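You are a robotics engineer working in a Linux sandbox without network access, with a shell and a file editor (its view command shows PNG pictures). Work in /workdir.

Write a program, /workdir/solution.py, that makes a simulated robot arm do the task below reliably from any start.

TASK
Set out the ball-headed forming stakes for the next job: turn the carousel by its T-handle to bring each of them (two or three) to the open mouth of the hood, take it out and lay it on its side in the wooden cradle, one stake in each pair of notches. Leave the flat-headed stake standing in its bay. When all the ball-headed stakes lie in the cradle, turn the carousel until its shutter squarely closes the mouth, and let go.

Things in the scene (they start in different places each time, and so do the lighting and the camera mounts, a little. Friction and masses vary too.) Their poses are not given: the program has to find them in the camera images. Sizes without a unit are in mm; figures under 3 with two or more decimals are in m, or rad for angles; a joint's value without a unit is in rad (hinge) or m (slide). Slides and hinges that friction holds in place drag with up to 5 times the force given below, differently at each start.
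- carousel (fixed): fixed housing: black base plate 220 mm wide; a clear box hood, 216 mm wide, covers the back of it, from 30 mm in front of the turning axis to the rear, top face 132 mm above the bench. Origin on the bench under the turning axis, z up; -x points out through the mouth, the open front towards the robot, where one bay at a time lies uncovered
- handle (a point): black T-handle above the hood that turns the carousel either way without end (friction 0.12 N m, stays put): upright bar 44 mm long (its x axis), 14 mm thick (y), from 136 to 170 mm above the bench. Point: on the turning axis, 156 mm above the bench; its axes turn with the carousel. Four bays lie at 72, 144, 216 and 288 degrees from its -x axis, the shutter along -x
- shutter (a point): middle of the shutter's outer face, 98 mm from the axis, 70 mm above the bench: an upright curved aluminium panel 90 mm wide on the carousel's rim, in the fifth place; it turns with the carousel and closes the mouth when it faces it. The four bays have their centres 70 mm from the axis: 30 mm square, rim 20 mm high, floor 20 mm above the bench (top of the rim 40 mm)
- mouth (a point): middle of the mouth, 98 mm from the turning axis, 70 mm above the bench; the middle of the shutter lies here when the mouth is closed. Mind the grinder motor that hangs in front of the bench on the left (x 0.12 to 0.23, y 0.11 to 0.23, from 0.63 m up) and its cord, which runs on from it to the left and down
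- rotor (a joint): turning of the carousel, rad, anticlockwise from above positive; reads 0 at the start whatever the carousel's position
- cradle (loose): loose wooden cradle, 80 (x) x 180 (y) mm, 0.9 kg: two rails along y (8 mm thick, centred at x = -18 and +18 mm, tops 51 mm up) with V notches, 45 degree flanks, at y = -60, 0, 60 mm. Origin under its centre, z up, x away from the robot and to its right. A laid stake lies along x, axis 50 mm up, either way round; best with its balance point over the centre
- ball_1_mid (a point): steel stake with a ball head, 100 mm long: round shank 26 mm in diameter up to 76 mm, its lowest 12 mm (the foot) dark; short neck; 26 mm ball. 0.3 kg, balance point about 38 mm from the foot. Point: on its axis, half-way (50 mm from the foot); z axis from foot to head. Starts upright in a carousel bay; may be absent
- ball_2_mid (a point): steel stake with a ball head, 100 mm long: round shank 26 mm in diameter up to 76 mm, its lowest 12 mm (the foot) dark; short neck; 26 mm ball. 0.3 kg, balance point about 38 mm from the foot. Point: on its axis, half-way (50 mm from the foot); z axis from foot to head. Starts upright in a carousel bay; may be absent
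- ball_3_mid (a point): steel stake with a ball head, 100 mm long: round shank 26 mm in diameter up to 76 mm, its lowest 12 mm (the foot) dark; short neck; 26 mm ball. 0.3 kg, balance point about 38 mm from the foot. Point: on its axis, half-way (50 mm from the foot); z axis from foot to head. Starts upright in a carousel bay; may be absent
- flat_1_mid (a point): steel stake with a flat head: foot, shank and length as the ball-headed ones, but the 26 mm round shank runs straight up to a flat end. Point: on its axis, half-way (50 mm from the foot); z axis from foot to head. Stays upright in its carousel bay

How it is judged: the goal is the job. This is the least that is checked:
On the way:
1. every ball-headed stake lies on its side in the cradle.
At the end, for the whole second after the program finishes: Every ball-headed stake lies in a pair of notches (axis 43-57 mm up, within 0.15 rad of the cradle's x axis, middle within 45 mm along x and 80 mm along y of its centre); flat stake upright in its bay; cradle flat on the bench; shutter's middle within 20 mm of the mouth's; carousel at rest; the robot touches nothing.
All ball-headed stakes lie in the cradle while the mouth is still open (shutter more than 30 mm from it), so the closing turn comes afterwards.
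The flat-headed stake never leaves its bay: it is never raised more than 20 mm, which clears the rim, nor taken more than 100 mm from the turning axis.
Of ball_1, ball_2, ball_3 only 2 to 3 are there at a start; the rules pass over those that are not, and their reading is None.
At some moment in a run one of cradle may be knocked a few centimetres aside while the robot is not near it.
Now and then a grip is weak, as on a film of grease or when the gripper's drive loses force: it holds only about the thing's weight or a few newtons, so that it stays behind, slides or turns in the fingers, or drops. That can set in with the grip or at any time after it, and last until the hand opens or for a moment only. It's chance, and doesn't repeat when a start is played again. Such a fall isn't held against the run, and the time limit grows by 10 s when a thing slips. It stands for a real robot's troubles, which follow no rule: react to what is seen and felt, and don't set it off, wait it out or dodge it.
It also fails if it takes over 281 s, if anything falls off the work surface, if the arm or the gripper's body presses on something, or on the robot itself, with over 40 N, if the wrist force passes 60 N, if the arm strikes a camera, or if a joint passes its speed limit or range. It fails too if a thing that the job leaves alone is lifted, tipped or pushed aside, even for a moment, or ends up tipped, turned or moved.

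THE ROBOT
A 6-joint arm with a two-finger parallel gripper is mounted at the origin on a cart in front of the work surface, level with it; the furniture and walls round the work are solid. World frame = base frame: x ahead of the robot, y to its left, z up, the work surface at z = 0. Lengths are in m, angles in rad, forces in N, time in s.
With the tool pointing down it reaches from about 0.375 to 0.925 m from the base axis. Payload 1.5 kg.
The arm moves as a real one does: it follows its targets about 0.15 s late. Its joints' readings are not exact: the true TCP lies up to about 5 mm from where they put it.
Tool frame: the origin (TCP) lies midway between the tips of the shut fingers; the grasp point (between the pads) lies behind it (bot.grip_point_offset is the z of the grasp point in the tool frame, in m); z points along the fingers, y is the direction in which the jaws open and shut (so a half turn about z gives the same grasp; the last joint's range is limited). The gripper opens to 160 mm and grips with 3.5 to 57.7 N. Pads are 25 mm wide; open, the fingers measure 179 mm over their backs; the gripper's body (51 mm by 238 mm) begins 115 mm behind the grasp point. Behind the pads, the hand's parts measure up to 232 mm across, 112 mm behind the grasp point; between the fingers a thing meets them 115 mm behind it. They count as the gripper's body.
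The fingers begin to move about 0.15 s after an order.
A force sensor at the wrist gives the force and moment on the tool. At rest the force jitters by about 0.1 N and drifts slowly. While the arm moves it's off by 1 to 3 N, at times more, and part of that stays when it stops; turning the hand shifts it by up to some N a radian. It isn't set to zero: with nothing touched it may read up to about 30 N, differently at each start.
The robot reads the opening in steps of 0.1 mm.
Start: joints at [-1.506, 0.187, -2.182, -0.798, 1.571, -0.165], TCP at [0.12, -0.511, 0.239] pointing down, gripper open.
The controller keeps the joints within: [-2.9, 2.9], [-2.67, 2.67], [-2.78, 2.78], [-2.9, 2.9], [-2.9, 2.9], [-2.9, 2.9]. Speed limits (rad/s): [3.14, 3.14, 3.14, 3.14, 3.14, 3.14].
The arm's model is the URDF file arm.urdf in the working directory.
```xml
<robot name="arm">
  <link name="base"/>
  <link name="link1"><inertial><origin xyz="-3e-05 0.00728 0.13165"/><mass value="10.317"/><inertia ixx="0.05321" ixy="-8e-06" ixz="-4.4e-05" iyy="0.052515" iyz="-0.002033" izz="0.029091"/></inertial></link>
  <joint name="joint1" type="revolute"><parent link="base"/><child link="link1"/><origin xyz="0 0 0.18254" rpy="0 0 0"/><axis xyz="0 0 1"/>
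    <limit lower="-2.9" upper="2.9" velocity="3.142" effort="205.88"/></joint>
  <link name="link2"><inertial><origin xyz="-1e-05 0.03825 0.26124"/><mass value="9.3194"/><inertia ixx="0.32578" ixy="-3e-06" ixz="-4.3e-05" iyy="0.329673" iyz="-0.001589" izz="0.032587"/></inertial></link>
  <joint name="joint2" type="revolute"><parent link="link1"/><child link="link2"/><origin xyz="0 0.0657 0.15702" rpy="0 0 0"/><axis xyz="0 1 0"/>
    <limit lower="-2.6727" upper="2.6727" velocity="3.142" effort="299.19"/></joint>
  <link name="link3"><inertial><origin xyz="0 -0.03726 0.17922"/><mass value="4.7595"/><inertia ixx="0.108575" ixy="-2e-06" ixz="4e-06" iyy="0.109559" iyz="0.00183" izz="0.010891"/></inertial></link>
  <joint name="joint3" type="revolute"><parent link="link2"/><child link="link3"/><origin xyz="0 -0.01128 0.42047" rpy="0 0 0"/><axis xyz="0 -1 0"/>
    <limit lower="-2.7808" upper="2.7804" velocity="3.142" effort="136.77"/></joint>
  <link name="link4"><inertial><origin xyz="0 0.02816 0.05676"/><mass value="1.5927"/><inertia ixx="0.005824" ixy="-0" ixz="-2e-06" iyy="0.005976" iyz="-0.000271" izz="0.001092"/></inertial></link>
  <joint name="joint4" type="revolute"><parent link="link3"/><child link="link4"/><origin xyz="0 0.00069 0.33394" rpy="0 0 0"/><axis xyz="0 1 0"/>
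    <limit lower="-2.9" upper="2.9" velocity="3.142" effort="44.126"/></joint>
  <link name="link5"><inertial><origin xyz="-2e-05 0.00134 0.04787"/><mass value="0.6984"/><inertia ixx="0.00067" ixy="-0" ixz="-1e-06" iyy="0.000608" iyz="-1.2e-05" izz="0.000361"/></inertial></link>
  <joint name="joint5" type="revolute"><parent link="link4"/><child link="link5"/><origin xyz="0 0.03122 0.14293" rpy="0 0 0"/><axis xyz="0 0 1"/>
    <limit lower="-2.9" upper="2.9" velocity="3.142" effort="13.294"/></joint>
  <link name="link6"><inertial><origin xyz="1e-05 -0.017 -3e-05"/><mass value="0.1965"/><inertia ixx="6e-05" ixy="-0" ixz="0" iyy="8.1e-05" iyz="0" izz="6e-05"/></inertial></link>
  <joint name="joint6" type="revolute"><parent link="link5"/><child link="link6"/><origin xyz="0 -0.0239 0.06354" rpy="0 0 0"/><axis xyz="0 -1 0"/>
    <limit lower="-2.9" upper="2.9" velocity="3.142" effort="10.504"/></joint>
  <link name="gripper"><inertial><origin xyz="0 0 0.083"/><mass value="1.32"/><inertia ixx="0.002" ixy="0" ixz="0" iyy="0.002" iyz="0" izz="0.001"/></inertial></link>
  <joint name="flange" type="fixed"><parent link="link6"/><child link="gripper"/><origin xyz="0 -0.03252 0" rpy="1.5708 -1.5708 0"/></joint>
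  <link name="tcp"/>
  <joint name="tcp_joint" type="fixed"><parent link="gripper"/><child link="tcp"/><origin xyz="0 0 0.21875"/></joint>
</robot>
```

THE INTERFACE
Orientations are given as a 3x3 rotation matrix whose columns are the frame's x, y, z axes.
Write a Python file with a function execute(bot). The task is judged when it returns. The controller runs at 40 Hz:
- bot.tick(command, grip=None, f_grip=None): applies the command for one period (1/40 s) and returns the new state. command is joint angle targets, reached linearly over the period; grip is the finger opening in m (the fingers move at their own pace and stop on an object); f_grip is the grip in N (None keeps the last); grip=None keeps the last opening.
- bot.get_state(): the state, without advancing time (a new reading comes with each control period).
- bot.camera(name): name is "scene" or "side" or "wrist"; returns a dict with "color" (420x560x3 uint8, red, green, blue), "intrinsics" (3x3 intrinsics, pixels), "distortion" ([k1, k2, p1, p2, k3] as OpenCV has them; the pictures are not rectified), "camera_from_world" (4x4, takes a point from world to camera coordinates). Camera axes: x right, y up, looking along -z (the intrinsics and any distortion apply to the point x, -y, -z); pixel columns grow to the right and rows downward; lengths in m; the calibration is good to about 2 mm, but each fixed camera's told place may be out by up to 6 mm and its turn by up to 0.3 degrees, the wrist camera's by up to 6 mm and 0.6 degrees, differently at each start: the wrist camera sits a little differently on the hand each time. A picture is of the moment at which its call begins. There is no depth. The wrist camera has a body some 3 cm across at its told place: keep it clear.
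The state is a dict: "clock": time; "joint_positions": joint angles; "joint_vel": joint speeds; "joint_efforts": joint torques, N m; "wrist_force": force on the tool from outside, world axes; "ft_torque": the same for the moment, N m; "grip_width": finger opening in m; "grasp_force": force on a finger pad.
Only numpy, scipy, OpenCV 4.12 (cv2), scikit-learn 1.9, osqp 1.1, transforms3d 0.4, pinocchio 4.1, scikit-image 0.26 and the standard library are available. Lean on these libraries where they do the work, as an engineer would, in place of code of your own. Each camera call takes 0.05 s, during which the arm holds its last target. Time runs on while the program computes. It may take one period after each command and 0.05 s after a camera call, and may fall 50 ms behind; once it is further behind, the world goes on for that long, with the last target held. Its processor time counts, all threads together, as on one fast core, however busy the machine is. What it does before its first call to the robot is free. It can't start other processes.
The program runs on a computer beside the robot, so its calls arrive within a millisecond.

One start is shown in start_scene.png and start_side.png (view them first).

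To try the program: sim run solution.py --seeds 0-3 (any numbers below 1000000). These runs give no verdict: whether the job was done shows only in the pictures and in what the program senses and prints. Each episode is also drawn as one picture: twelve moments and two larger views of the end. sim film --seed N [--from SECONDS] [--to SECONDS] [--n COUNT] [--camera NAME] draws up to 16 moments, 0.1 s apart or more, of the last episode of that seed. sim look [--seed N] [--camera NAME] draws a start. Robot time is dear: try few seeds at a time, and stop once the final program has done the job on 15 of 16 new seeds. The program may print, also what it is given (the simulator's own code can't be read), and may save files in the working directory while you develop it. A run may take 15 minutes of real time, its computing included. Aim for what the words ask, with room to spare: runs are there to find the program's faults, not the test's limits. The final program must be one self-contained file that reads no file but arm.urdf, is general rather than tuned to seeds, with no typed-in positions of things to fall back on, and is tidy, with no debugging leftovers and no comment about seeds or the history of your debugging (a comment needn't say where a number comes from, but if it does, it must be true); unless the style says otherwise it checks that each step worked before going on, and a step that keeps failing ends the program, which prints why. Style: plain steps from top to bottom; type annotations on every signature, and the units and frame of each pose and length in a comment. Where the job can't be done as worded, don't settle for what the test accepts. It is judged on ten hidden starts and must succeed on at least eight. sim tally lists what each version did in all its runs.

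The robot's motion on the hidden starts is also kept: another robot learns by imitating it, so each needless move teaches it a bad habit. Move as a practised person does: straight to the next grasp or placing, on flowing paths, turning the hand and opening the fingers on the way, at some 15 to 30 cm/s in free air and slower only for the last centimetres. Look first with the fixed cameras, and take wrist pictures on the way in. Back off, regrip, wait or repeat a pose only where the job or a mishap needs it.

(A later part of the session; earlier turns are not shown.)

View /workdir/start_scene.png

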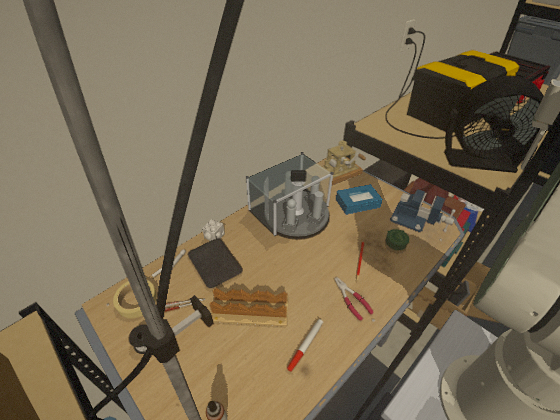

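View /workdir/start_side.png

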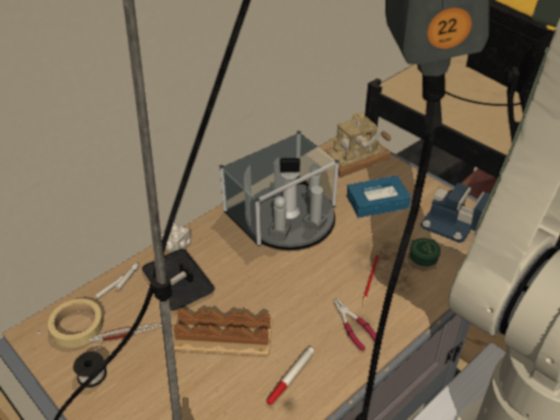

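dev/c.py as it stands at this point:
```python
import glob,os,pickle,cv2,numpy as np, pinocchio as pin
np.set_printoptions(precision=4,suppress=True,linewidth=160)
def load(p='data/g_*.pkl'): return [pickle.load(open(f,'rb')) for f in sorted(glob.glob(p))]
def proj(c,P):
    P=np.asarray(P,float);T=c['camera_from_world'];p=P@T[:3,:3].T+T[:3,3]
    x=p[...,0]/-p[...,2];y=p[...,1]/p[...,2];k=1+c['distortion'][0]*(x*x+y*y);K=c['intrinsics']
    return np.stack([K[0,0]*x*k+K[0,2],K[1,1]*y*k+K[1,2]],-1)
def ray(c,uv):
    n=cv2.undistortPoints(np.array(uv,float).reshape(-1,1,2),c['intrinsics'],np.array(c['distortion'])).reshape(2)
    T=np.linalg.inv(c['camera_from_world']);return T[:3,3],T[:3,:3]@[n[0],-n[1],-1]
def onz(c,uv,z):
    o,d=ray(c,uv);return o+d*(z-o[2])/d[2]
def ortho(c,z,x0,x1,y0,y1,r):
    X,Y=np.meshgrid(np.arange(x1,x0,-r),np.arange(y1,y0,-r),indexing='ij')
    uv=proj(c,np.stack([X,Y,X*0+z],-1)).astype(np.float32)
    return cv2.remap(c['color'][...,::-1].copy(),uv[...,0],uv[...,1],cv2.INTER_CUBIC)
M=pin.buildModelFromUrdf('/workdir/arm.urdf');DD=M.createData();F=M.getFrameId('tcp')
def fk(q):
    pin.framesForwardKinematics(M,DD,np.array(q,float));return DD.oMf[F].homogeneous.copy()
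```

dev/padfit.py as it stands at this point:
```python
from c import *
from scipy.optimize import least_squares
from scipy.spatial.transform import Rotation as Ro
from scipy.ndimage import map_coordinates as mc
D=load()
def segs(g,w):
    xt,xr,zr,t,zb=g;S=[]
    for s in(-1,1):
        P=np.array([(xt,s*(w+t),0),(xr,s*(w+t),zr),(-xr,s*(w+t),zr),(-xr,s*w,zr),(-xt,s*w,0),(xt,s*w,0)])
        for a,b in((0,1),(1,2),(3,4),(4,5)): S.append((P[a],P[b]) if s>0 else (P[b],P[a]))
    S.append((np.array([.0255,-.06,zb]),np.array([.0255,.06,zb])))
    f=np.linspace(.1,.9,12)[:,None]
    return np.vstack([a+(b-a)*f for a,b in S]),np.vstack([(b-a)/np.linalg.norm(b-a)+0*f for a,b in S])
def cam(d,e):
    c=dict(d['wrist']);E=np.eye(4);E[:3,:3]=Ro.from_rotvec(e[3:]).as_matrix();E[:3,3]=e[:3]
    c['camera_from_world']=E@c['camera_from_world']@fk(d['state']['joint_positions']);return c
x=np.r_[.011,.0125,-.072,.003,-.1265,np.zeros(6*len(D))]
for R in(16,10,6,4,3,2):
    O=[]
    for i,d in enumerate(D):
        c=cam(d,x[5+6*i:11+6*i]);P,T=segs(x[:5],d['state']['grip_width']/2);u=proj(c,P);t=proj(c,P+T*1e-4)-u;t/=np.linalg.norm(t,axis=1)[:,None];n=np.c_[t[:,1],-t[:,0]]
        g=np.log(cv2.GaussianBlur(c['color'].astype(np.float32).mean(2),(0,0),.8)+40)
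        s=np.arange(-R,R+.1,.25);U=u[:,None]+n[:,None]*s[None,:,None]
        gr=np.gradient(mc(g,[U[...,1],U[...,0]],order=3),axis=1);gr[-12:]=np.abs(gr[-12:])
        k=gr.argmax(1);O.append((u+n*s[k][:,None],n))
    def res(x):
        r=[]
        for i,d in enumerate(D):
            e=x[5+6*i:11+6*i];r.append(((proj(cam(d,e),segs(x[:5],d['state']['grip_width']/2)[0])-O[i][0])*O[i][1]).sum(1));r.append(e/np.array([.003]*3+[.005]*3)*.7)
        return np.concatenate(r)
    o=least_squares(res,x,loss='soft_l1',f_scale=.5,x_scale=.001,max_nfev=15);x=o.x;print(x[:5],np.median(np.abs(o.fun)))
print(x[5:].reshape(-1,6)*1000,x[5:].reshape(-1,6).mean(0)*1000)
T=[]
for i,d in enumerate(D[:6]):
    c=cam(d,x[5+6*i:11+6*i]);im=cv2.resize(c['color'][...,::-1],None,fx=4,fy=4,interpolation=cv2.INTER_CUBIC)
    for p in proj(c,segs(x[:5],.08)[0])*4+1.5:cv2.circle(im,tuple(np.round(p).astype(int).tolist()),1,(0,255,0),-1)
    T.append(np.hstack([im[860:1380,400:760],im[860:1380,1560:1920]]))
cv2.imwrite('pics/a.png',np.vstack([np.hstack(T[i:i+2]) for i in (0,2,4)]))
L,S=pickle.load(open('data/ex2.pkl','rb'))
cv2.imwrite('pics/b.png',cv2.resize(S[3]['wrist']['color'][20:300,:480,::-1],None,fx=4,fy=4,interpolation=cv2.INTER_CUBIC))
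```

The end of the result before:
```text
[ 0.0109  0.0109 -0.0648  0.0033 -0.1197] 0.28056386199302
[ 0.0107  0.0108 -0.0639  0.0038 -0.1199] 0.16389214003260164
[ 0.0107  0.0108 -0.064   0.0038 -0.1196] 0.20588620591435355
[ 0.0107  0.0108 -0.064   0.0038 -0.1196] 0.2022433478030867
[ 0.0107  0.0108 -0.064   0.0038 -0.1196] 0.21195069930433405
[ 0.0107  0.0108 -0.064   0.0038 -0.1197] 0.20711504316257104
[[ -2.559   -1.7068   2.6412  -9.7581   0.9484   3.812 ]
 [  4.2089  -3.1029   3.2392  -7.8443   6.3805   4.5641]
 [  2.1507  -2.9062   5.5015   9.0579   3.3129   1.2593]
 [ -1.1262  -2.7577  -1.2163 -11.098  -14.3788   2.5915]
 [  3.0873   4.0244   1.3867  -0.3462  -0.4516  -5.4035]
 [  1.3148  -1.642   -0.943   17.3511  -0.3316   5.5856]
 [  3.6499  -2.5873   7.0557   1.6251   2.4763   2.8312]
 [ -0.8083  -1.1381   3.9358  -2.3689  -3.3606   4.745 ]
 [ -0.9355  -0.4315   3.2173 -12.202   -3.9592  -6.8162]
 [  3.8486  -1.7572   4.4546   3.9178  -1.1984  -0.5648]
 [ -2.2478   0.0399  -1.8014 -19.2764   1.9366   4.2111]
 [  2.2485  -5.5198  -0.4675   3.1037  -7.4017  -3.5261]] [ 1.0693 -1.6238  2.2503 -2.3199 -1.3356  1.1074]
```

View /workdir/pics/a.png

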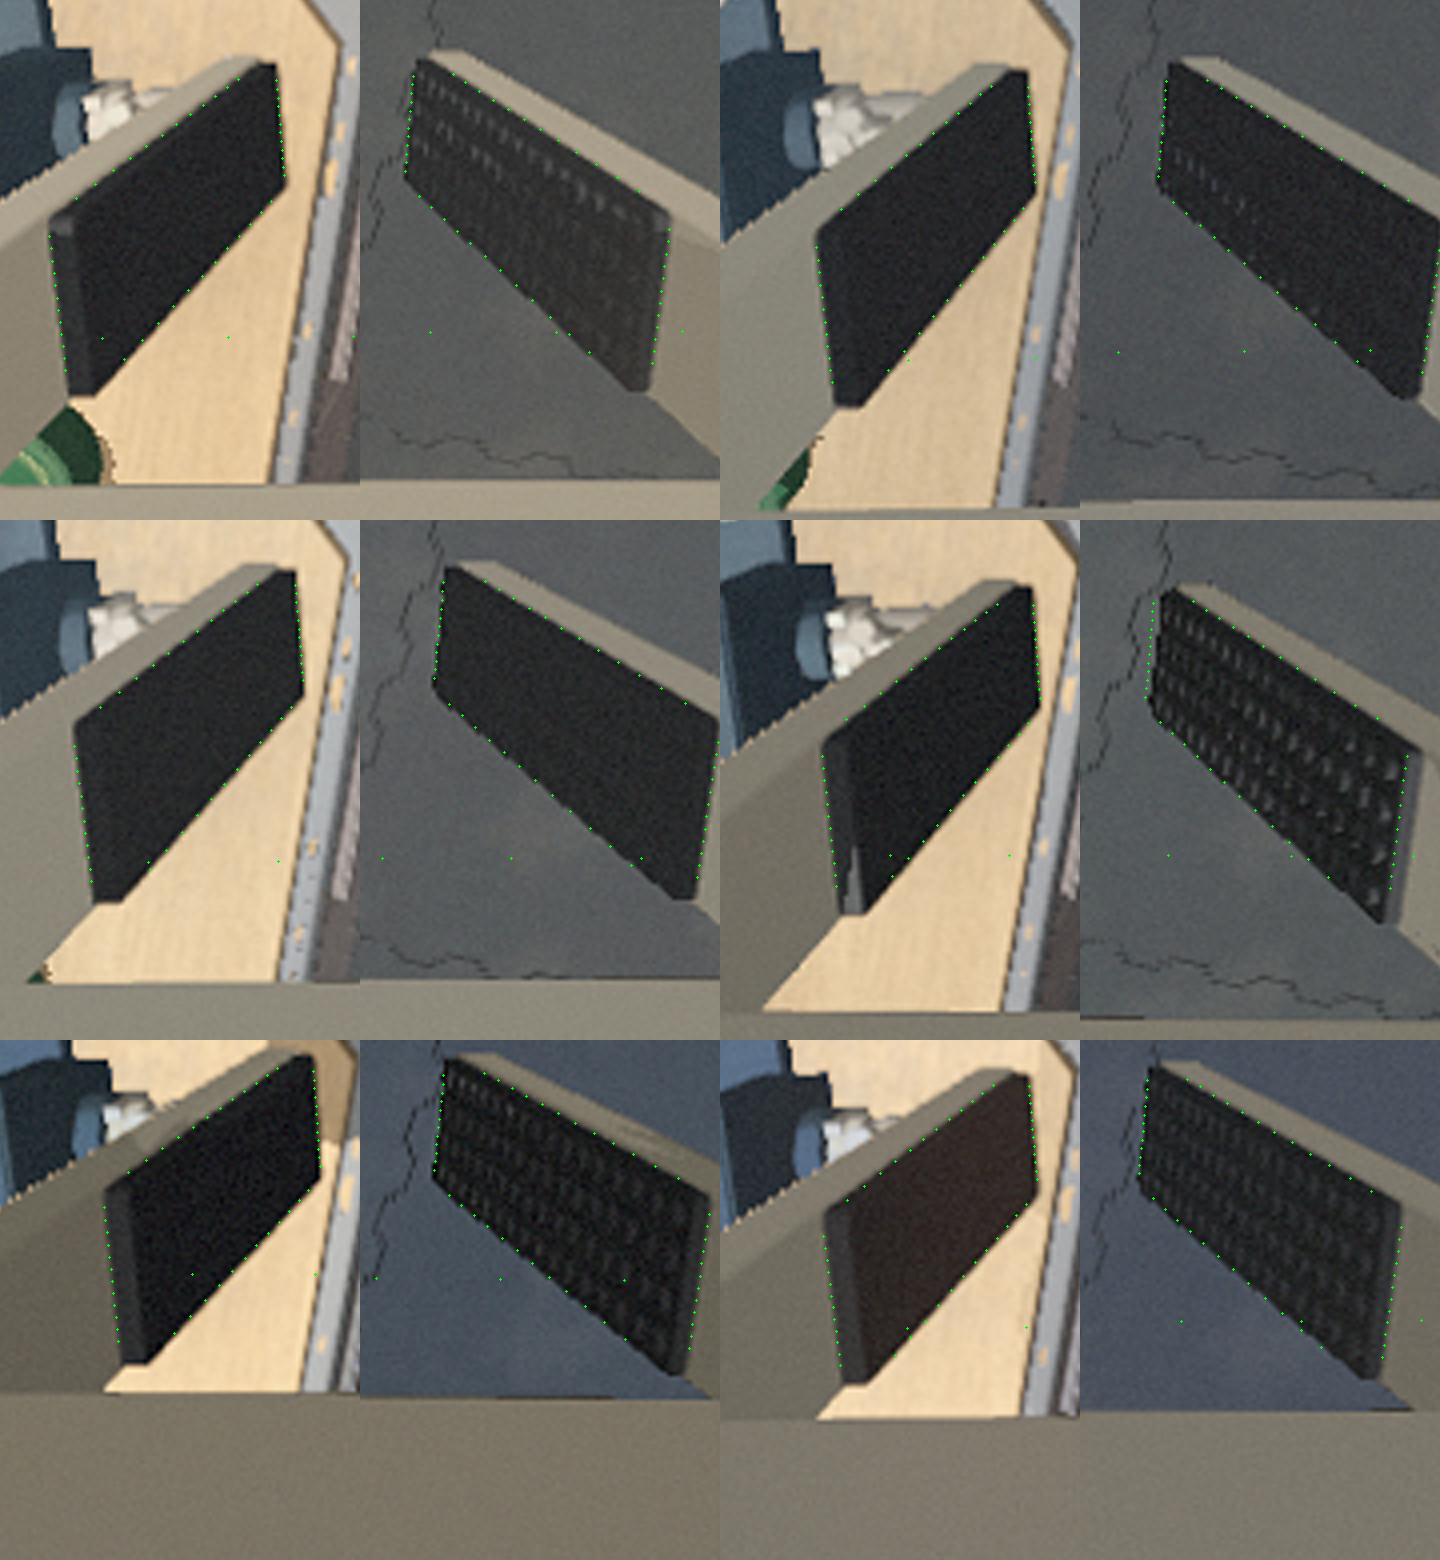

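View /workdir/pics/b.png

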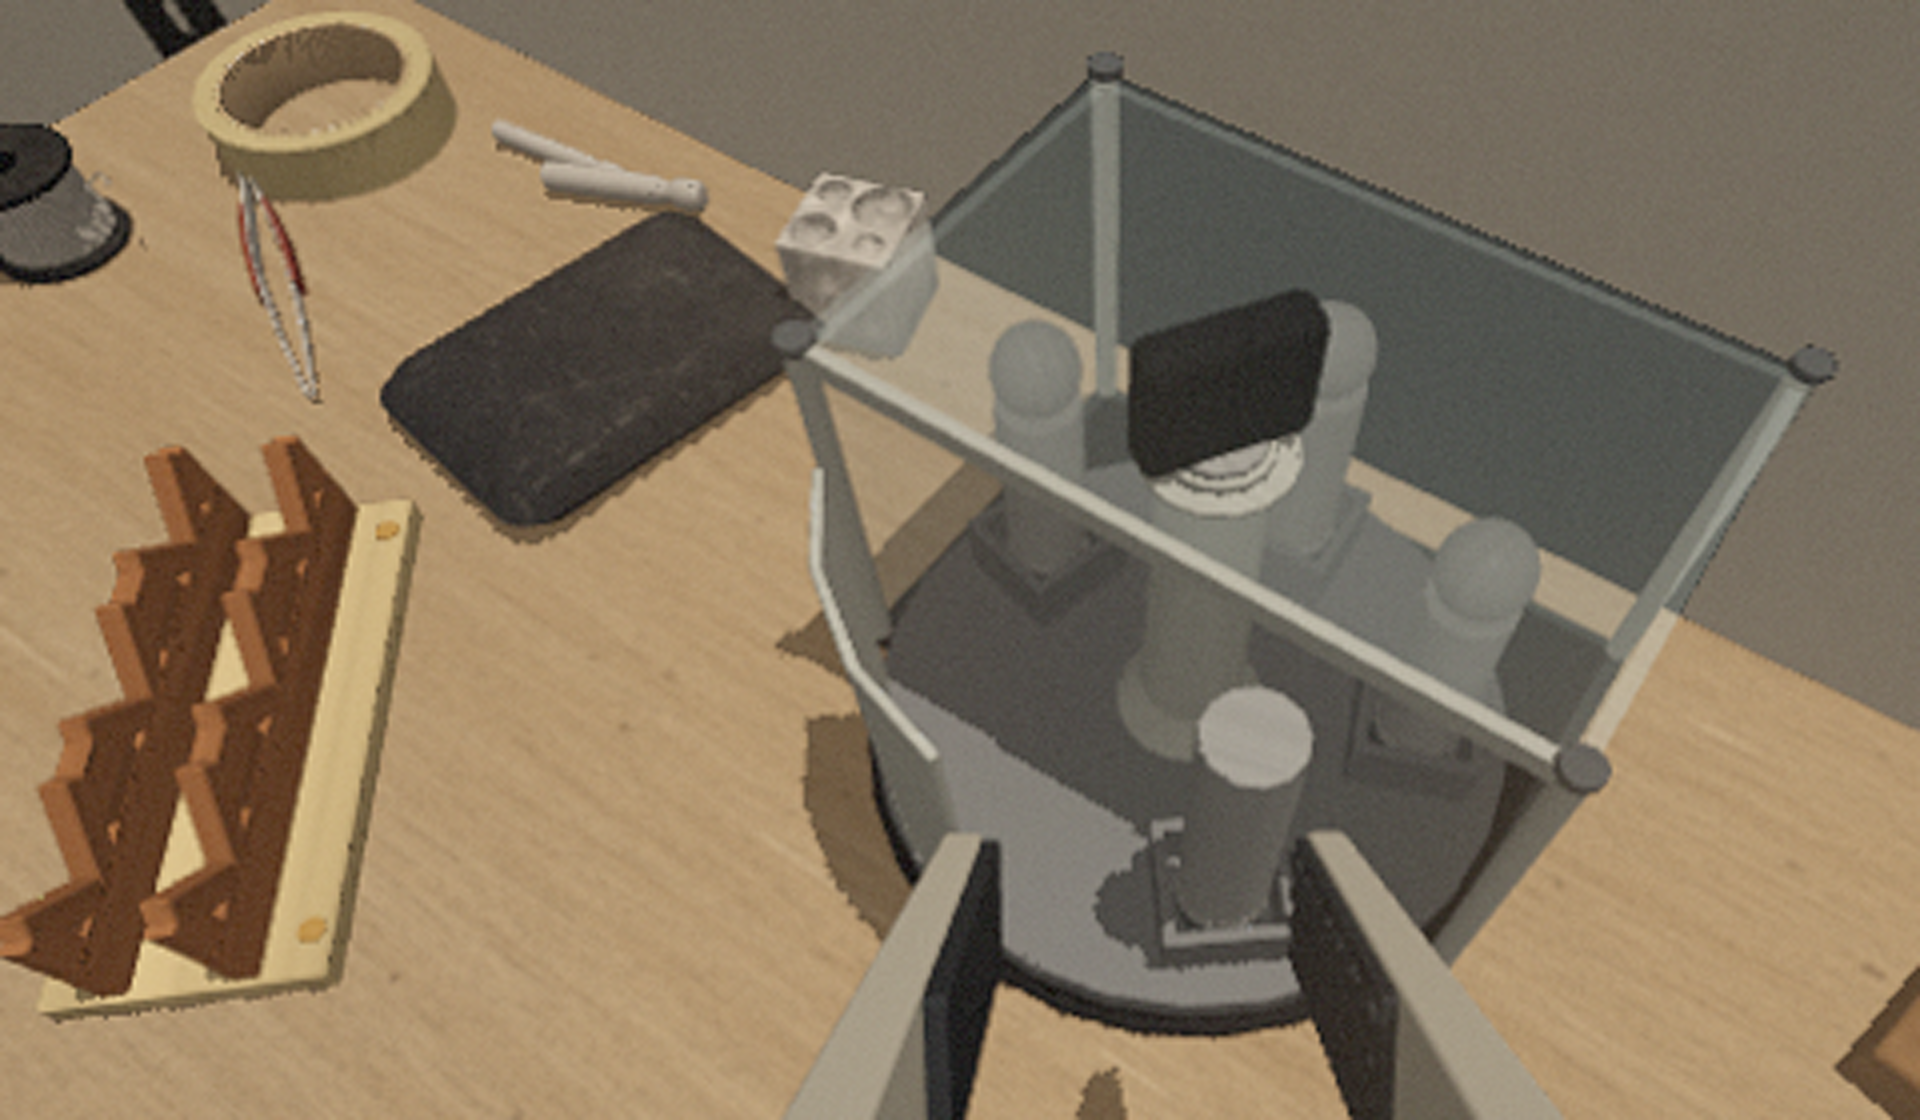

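```bash
cd /workdir; sed -i 's/x=np.r_\[.011,.0125,-.072,.003,-.1265/x=np.r_[.0108,.0108,-.064,.0038,-.134/; s/for R in(16,10,6,4,3,2)/for R in(12,8,5,3,2)/; s/np.array(\[.0255,-.06,zb\]),np.array(\[.0255,.06,zb\])/np.array([.0255,-.05,zb]),np.array([.0255,.05,zb])/' dev/padfit.py
python - <<'E'
s=open('/workdir/dev/padfit.py').read()
s=s.replace("k=gr.argmax(1);O.append((u+n*s[k][:,None],n))","""k=gr.argmax(1);Q=u+n*s[k][:,None]
        for j in range(len(u)-12,len(u)):
            col=c['color'][300:360,int(u[j,0])].astype(float);Q[j]=(u[j,0],300+np.abs(np.gradient(col,axis=0)).sum(1).argmax())
        O.append((Q,n))""")
s+="\npickle.dump(x[5:11],open('data/e1.pkl','wb'))\n"
open('/workdir/dev/padfit.py','w').write(s)
E
python dev/padfit.py
cat > dev/v4.py <<'E'
from c import *
from scipy.spatial.transform import Rotation as Ro
L,S=pickle.load(open('data/ex2.pkl','rb'));e=pickle.load(open('data/e1.pkl','rb'))
E=np.eye(4);E[:3,:3]=Ro.from_rotvec(e[3:]).as_matrix();E[:3,3]=e[:3]
T=[]
for k,z in((2,.132),(3,.132),(5,.132),(2,.12),(3,.12),(2,.0)):
    c=dict(S[k]['wrist']);c['camera_from_world']=E@c['camera_from_world']
    im=ortho(c,z,.53,.80,-.23,.05,.0004)
    for x in np.arange(.54,.8,.02):
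        r=int(round((.8-x)/.0004));cv2.line(im,(0,r),(8,r),(0,255,0),1);cv2.putText(im,f'{x:.2f}',(8,r),0,.4,(0,0,255))
    T.append(im[:675,:700])
cv2.imwrite('pics/a.png',np.vstack([np.hstack(T[i:i+3]) for i in (0,3)]))
E
python dev/v4.py
```

View /workdir/pics/a.png

```text
[ 0.0107  0.0109 -0.0642  0.0036 -0.1351] 0.3017368439040764
[ 0.0107  0.0108 -0.0641  0.0037 -0.1351] 0.12319717952210893
[ 0.0107  0.0109 -0.0641  0.0037 -0.1351] 0.05814083219073238
[ 0.0107  0.0109 -0.0641  0.0037 -0.1351] 0.035441631547299596
[ 0.0107  0.0109 -0.0641  0.0037 -0.1352] 0.038051771397808465
[[ -2.7604  -2.8499   2.872   -3.126   -0.2805   2.5049]
 [  4.1724  -3.7657   3.352   -4.0755   6.3255   4.7436]
 [  1.9389  -0.6046   5.0872  -3.603    2.2246   0.9487]
 [ -1.5951  -5.7326  -0.6415   5.632  -17.0769   1.4755]
 [  2.9824   3.4761   1.513    2.7352  -0.9508  -5.3793]
 [  1.3096   1.6567  -1.4915  -0.8297  -0.3749   5.3753]
 [  3.5952  -1.4933   6.8245  -4.2907   2.118    2.3945]
 [ -0.8589  -0.4483   3.8111  -6.1856  -3.6074   4.559 ]
 [ -1.0497  -2.1444   3.5234  -2.518   -4.3475  -6.1684]
 [  3.7196  -1.9795   4.4941   5.3623  -1.9335  -1.0096]
 [ -2.3     -3.3532  -1.1397  -0.1576   1.4772   3.5691]
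 [  2.1842  -4.4788  -0.6518  -2.5083  -7.7619  -3.5568]] [ 0.9448 -1.8098  2.2961 -1.1304 -2.0157  0.788 ]
```

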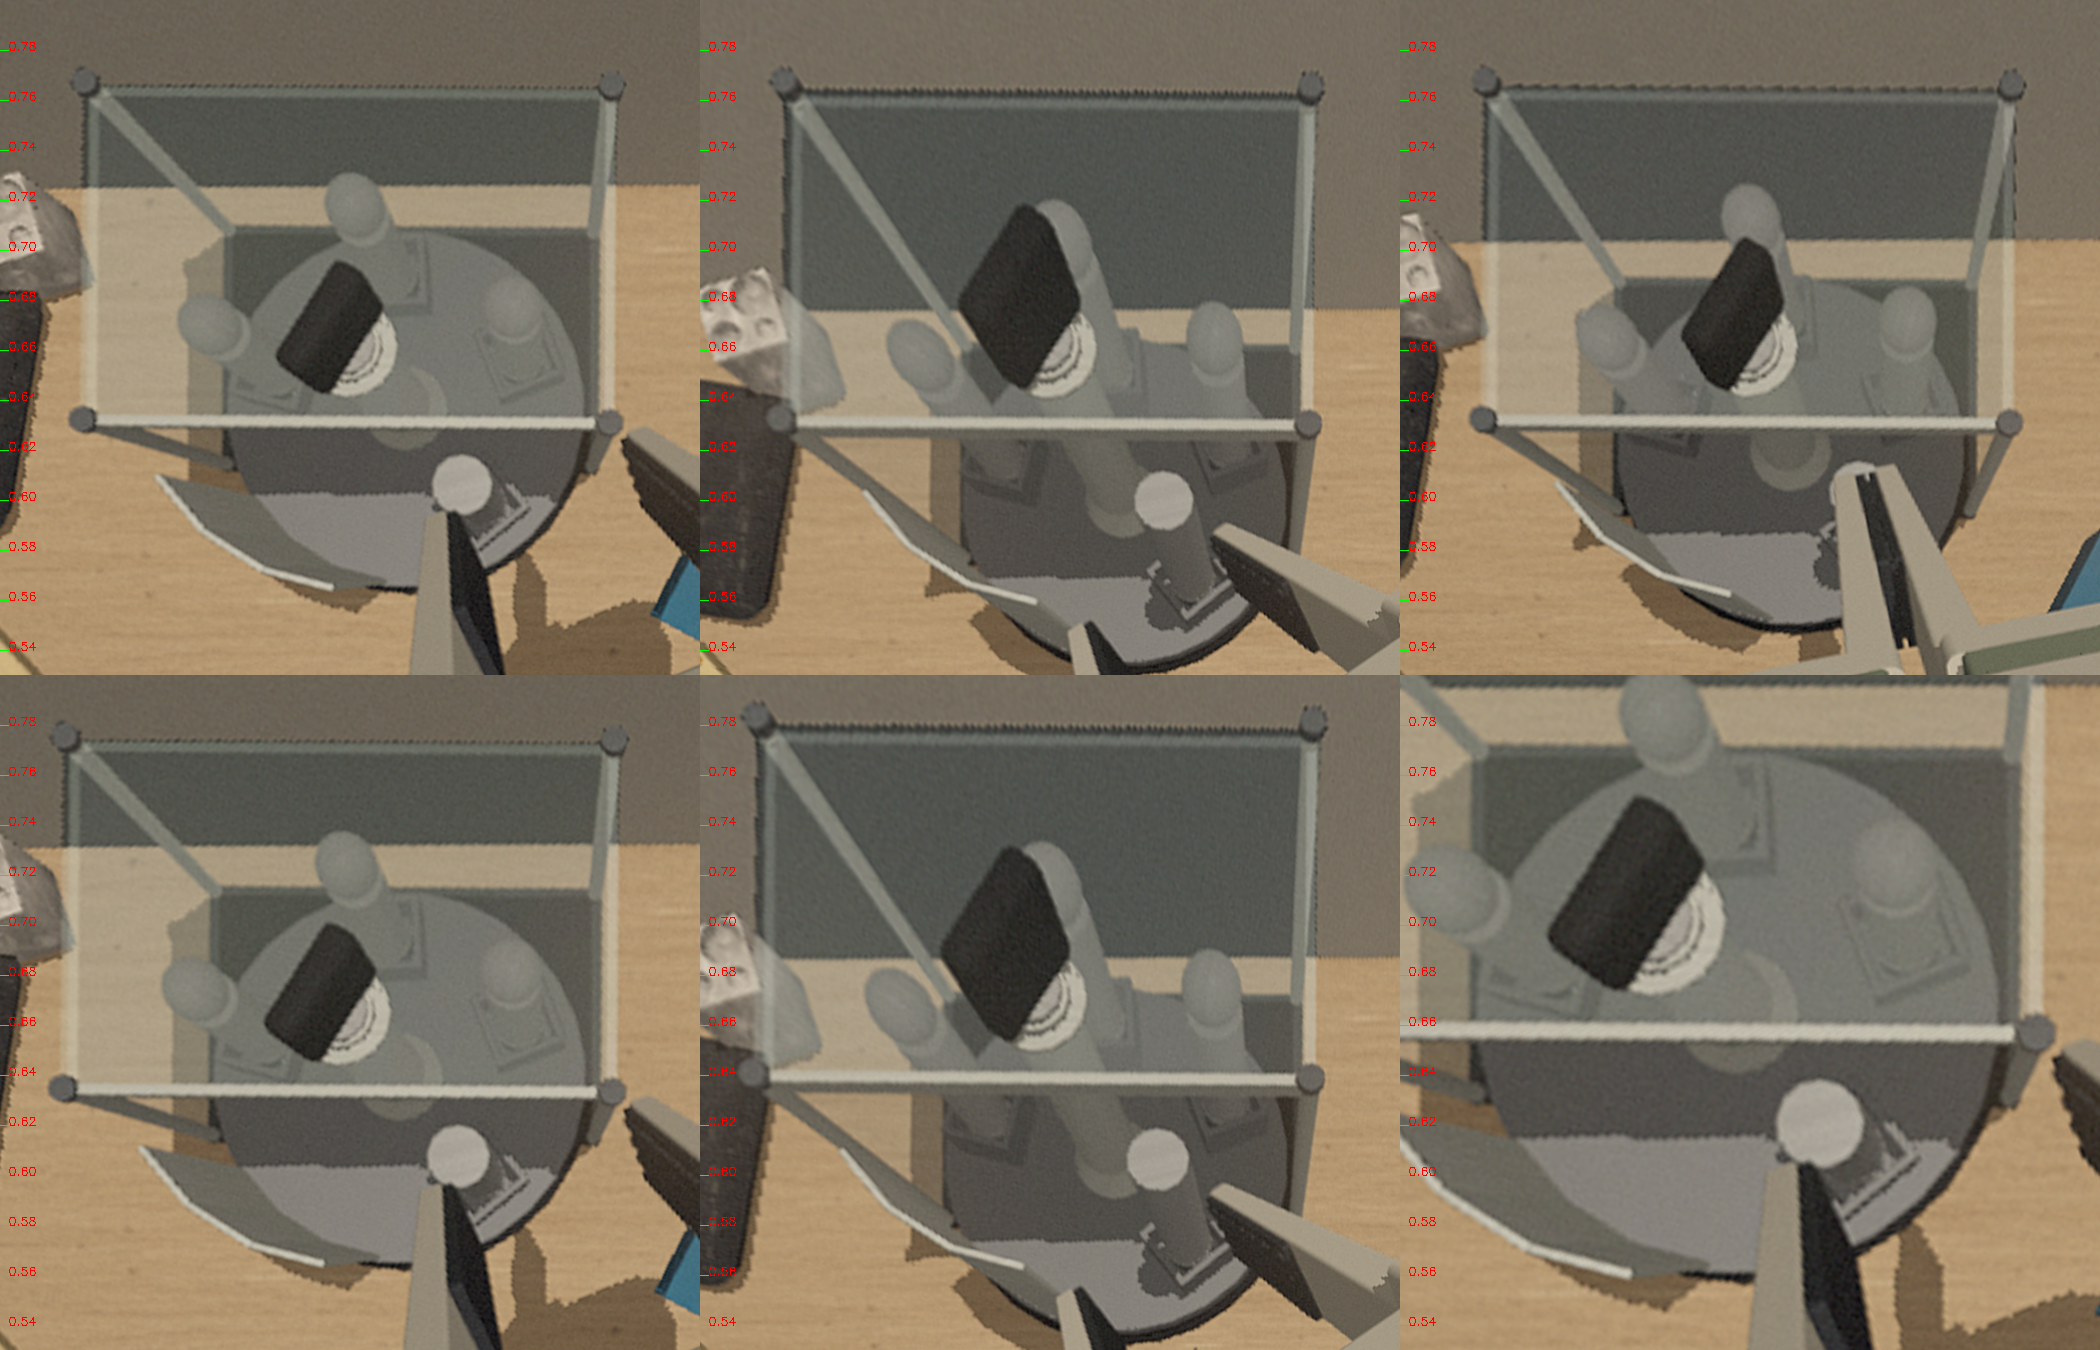

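```bash
cd /workdir; cat > dev/v5.py <<'E'
from c import *
from scipy.spatial.transform import Rotation as Ro
D=load();L,S=pickle.load(open('data/ex2.pkl','rb'));e=pickle.load(open('data/e1.pkl','rb'))
def ch(im):
    l=np.log(cv2.GaussianBlur(im.astype(np.float32),(0,0),.8)+20)
    return np.hstack([im[...,::-1]]+[cv2.cvtColor(np.clip(x,0,255).astype(np.uint8),cv2.COLOR_GRAY2BGR) for x in((l.mean(2)-3.4)*110,(l[...,0]-l[...,2])*300+60,(l[...,0]-l[...,1])*450+40)])
R=[ch(S[3]['wrist']['color'][:340,:500])]+[cv2.resize(ch(D[k][n]['color'][y:y+210,x:x+250]),None,fx=2,fy=2) for k,n,x,y in((6,'scene',160,130),(9,'side',130,130),(10,'scene',160,130))]
cv2.imwrite('pics/a.png',np.vstack(R))
E=np.eye(4);E[:3,:3]=Ro.from_rotvec(e[3:]).as_matrix();E[:3,3]=e[:3]
T=[]
for k,z in((3,.051),(4,.051),(3,.01)):
    c=dict(S[k]['wrist']);c['camera_from_world']=E@c['camera_from_world']
    T.append(ortho(c,z,.37,.61,.03,.27,.0004)[:600,:600])
cv2.imwrite('pics/b.png',np.hstack(T))
E
python dev/v5.py
```

View /workdir/pics/a.png

View /workdir/pics/b.png

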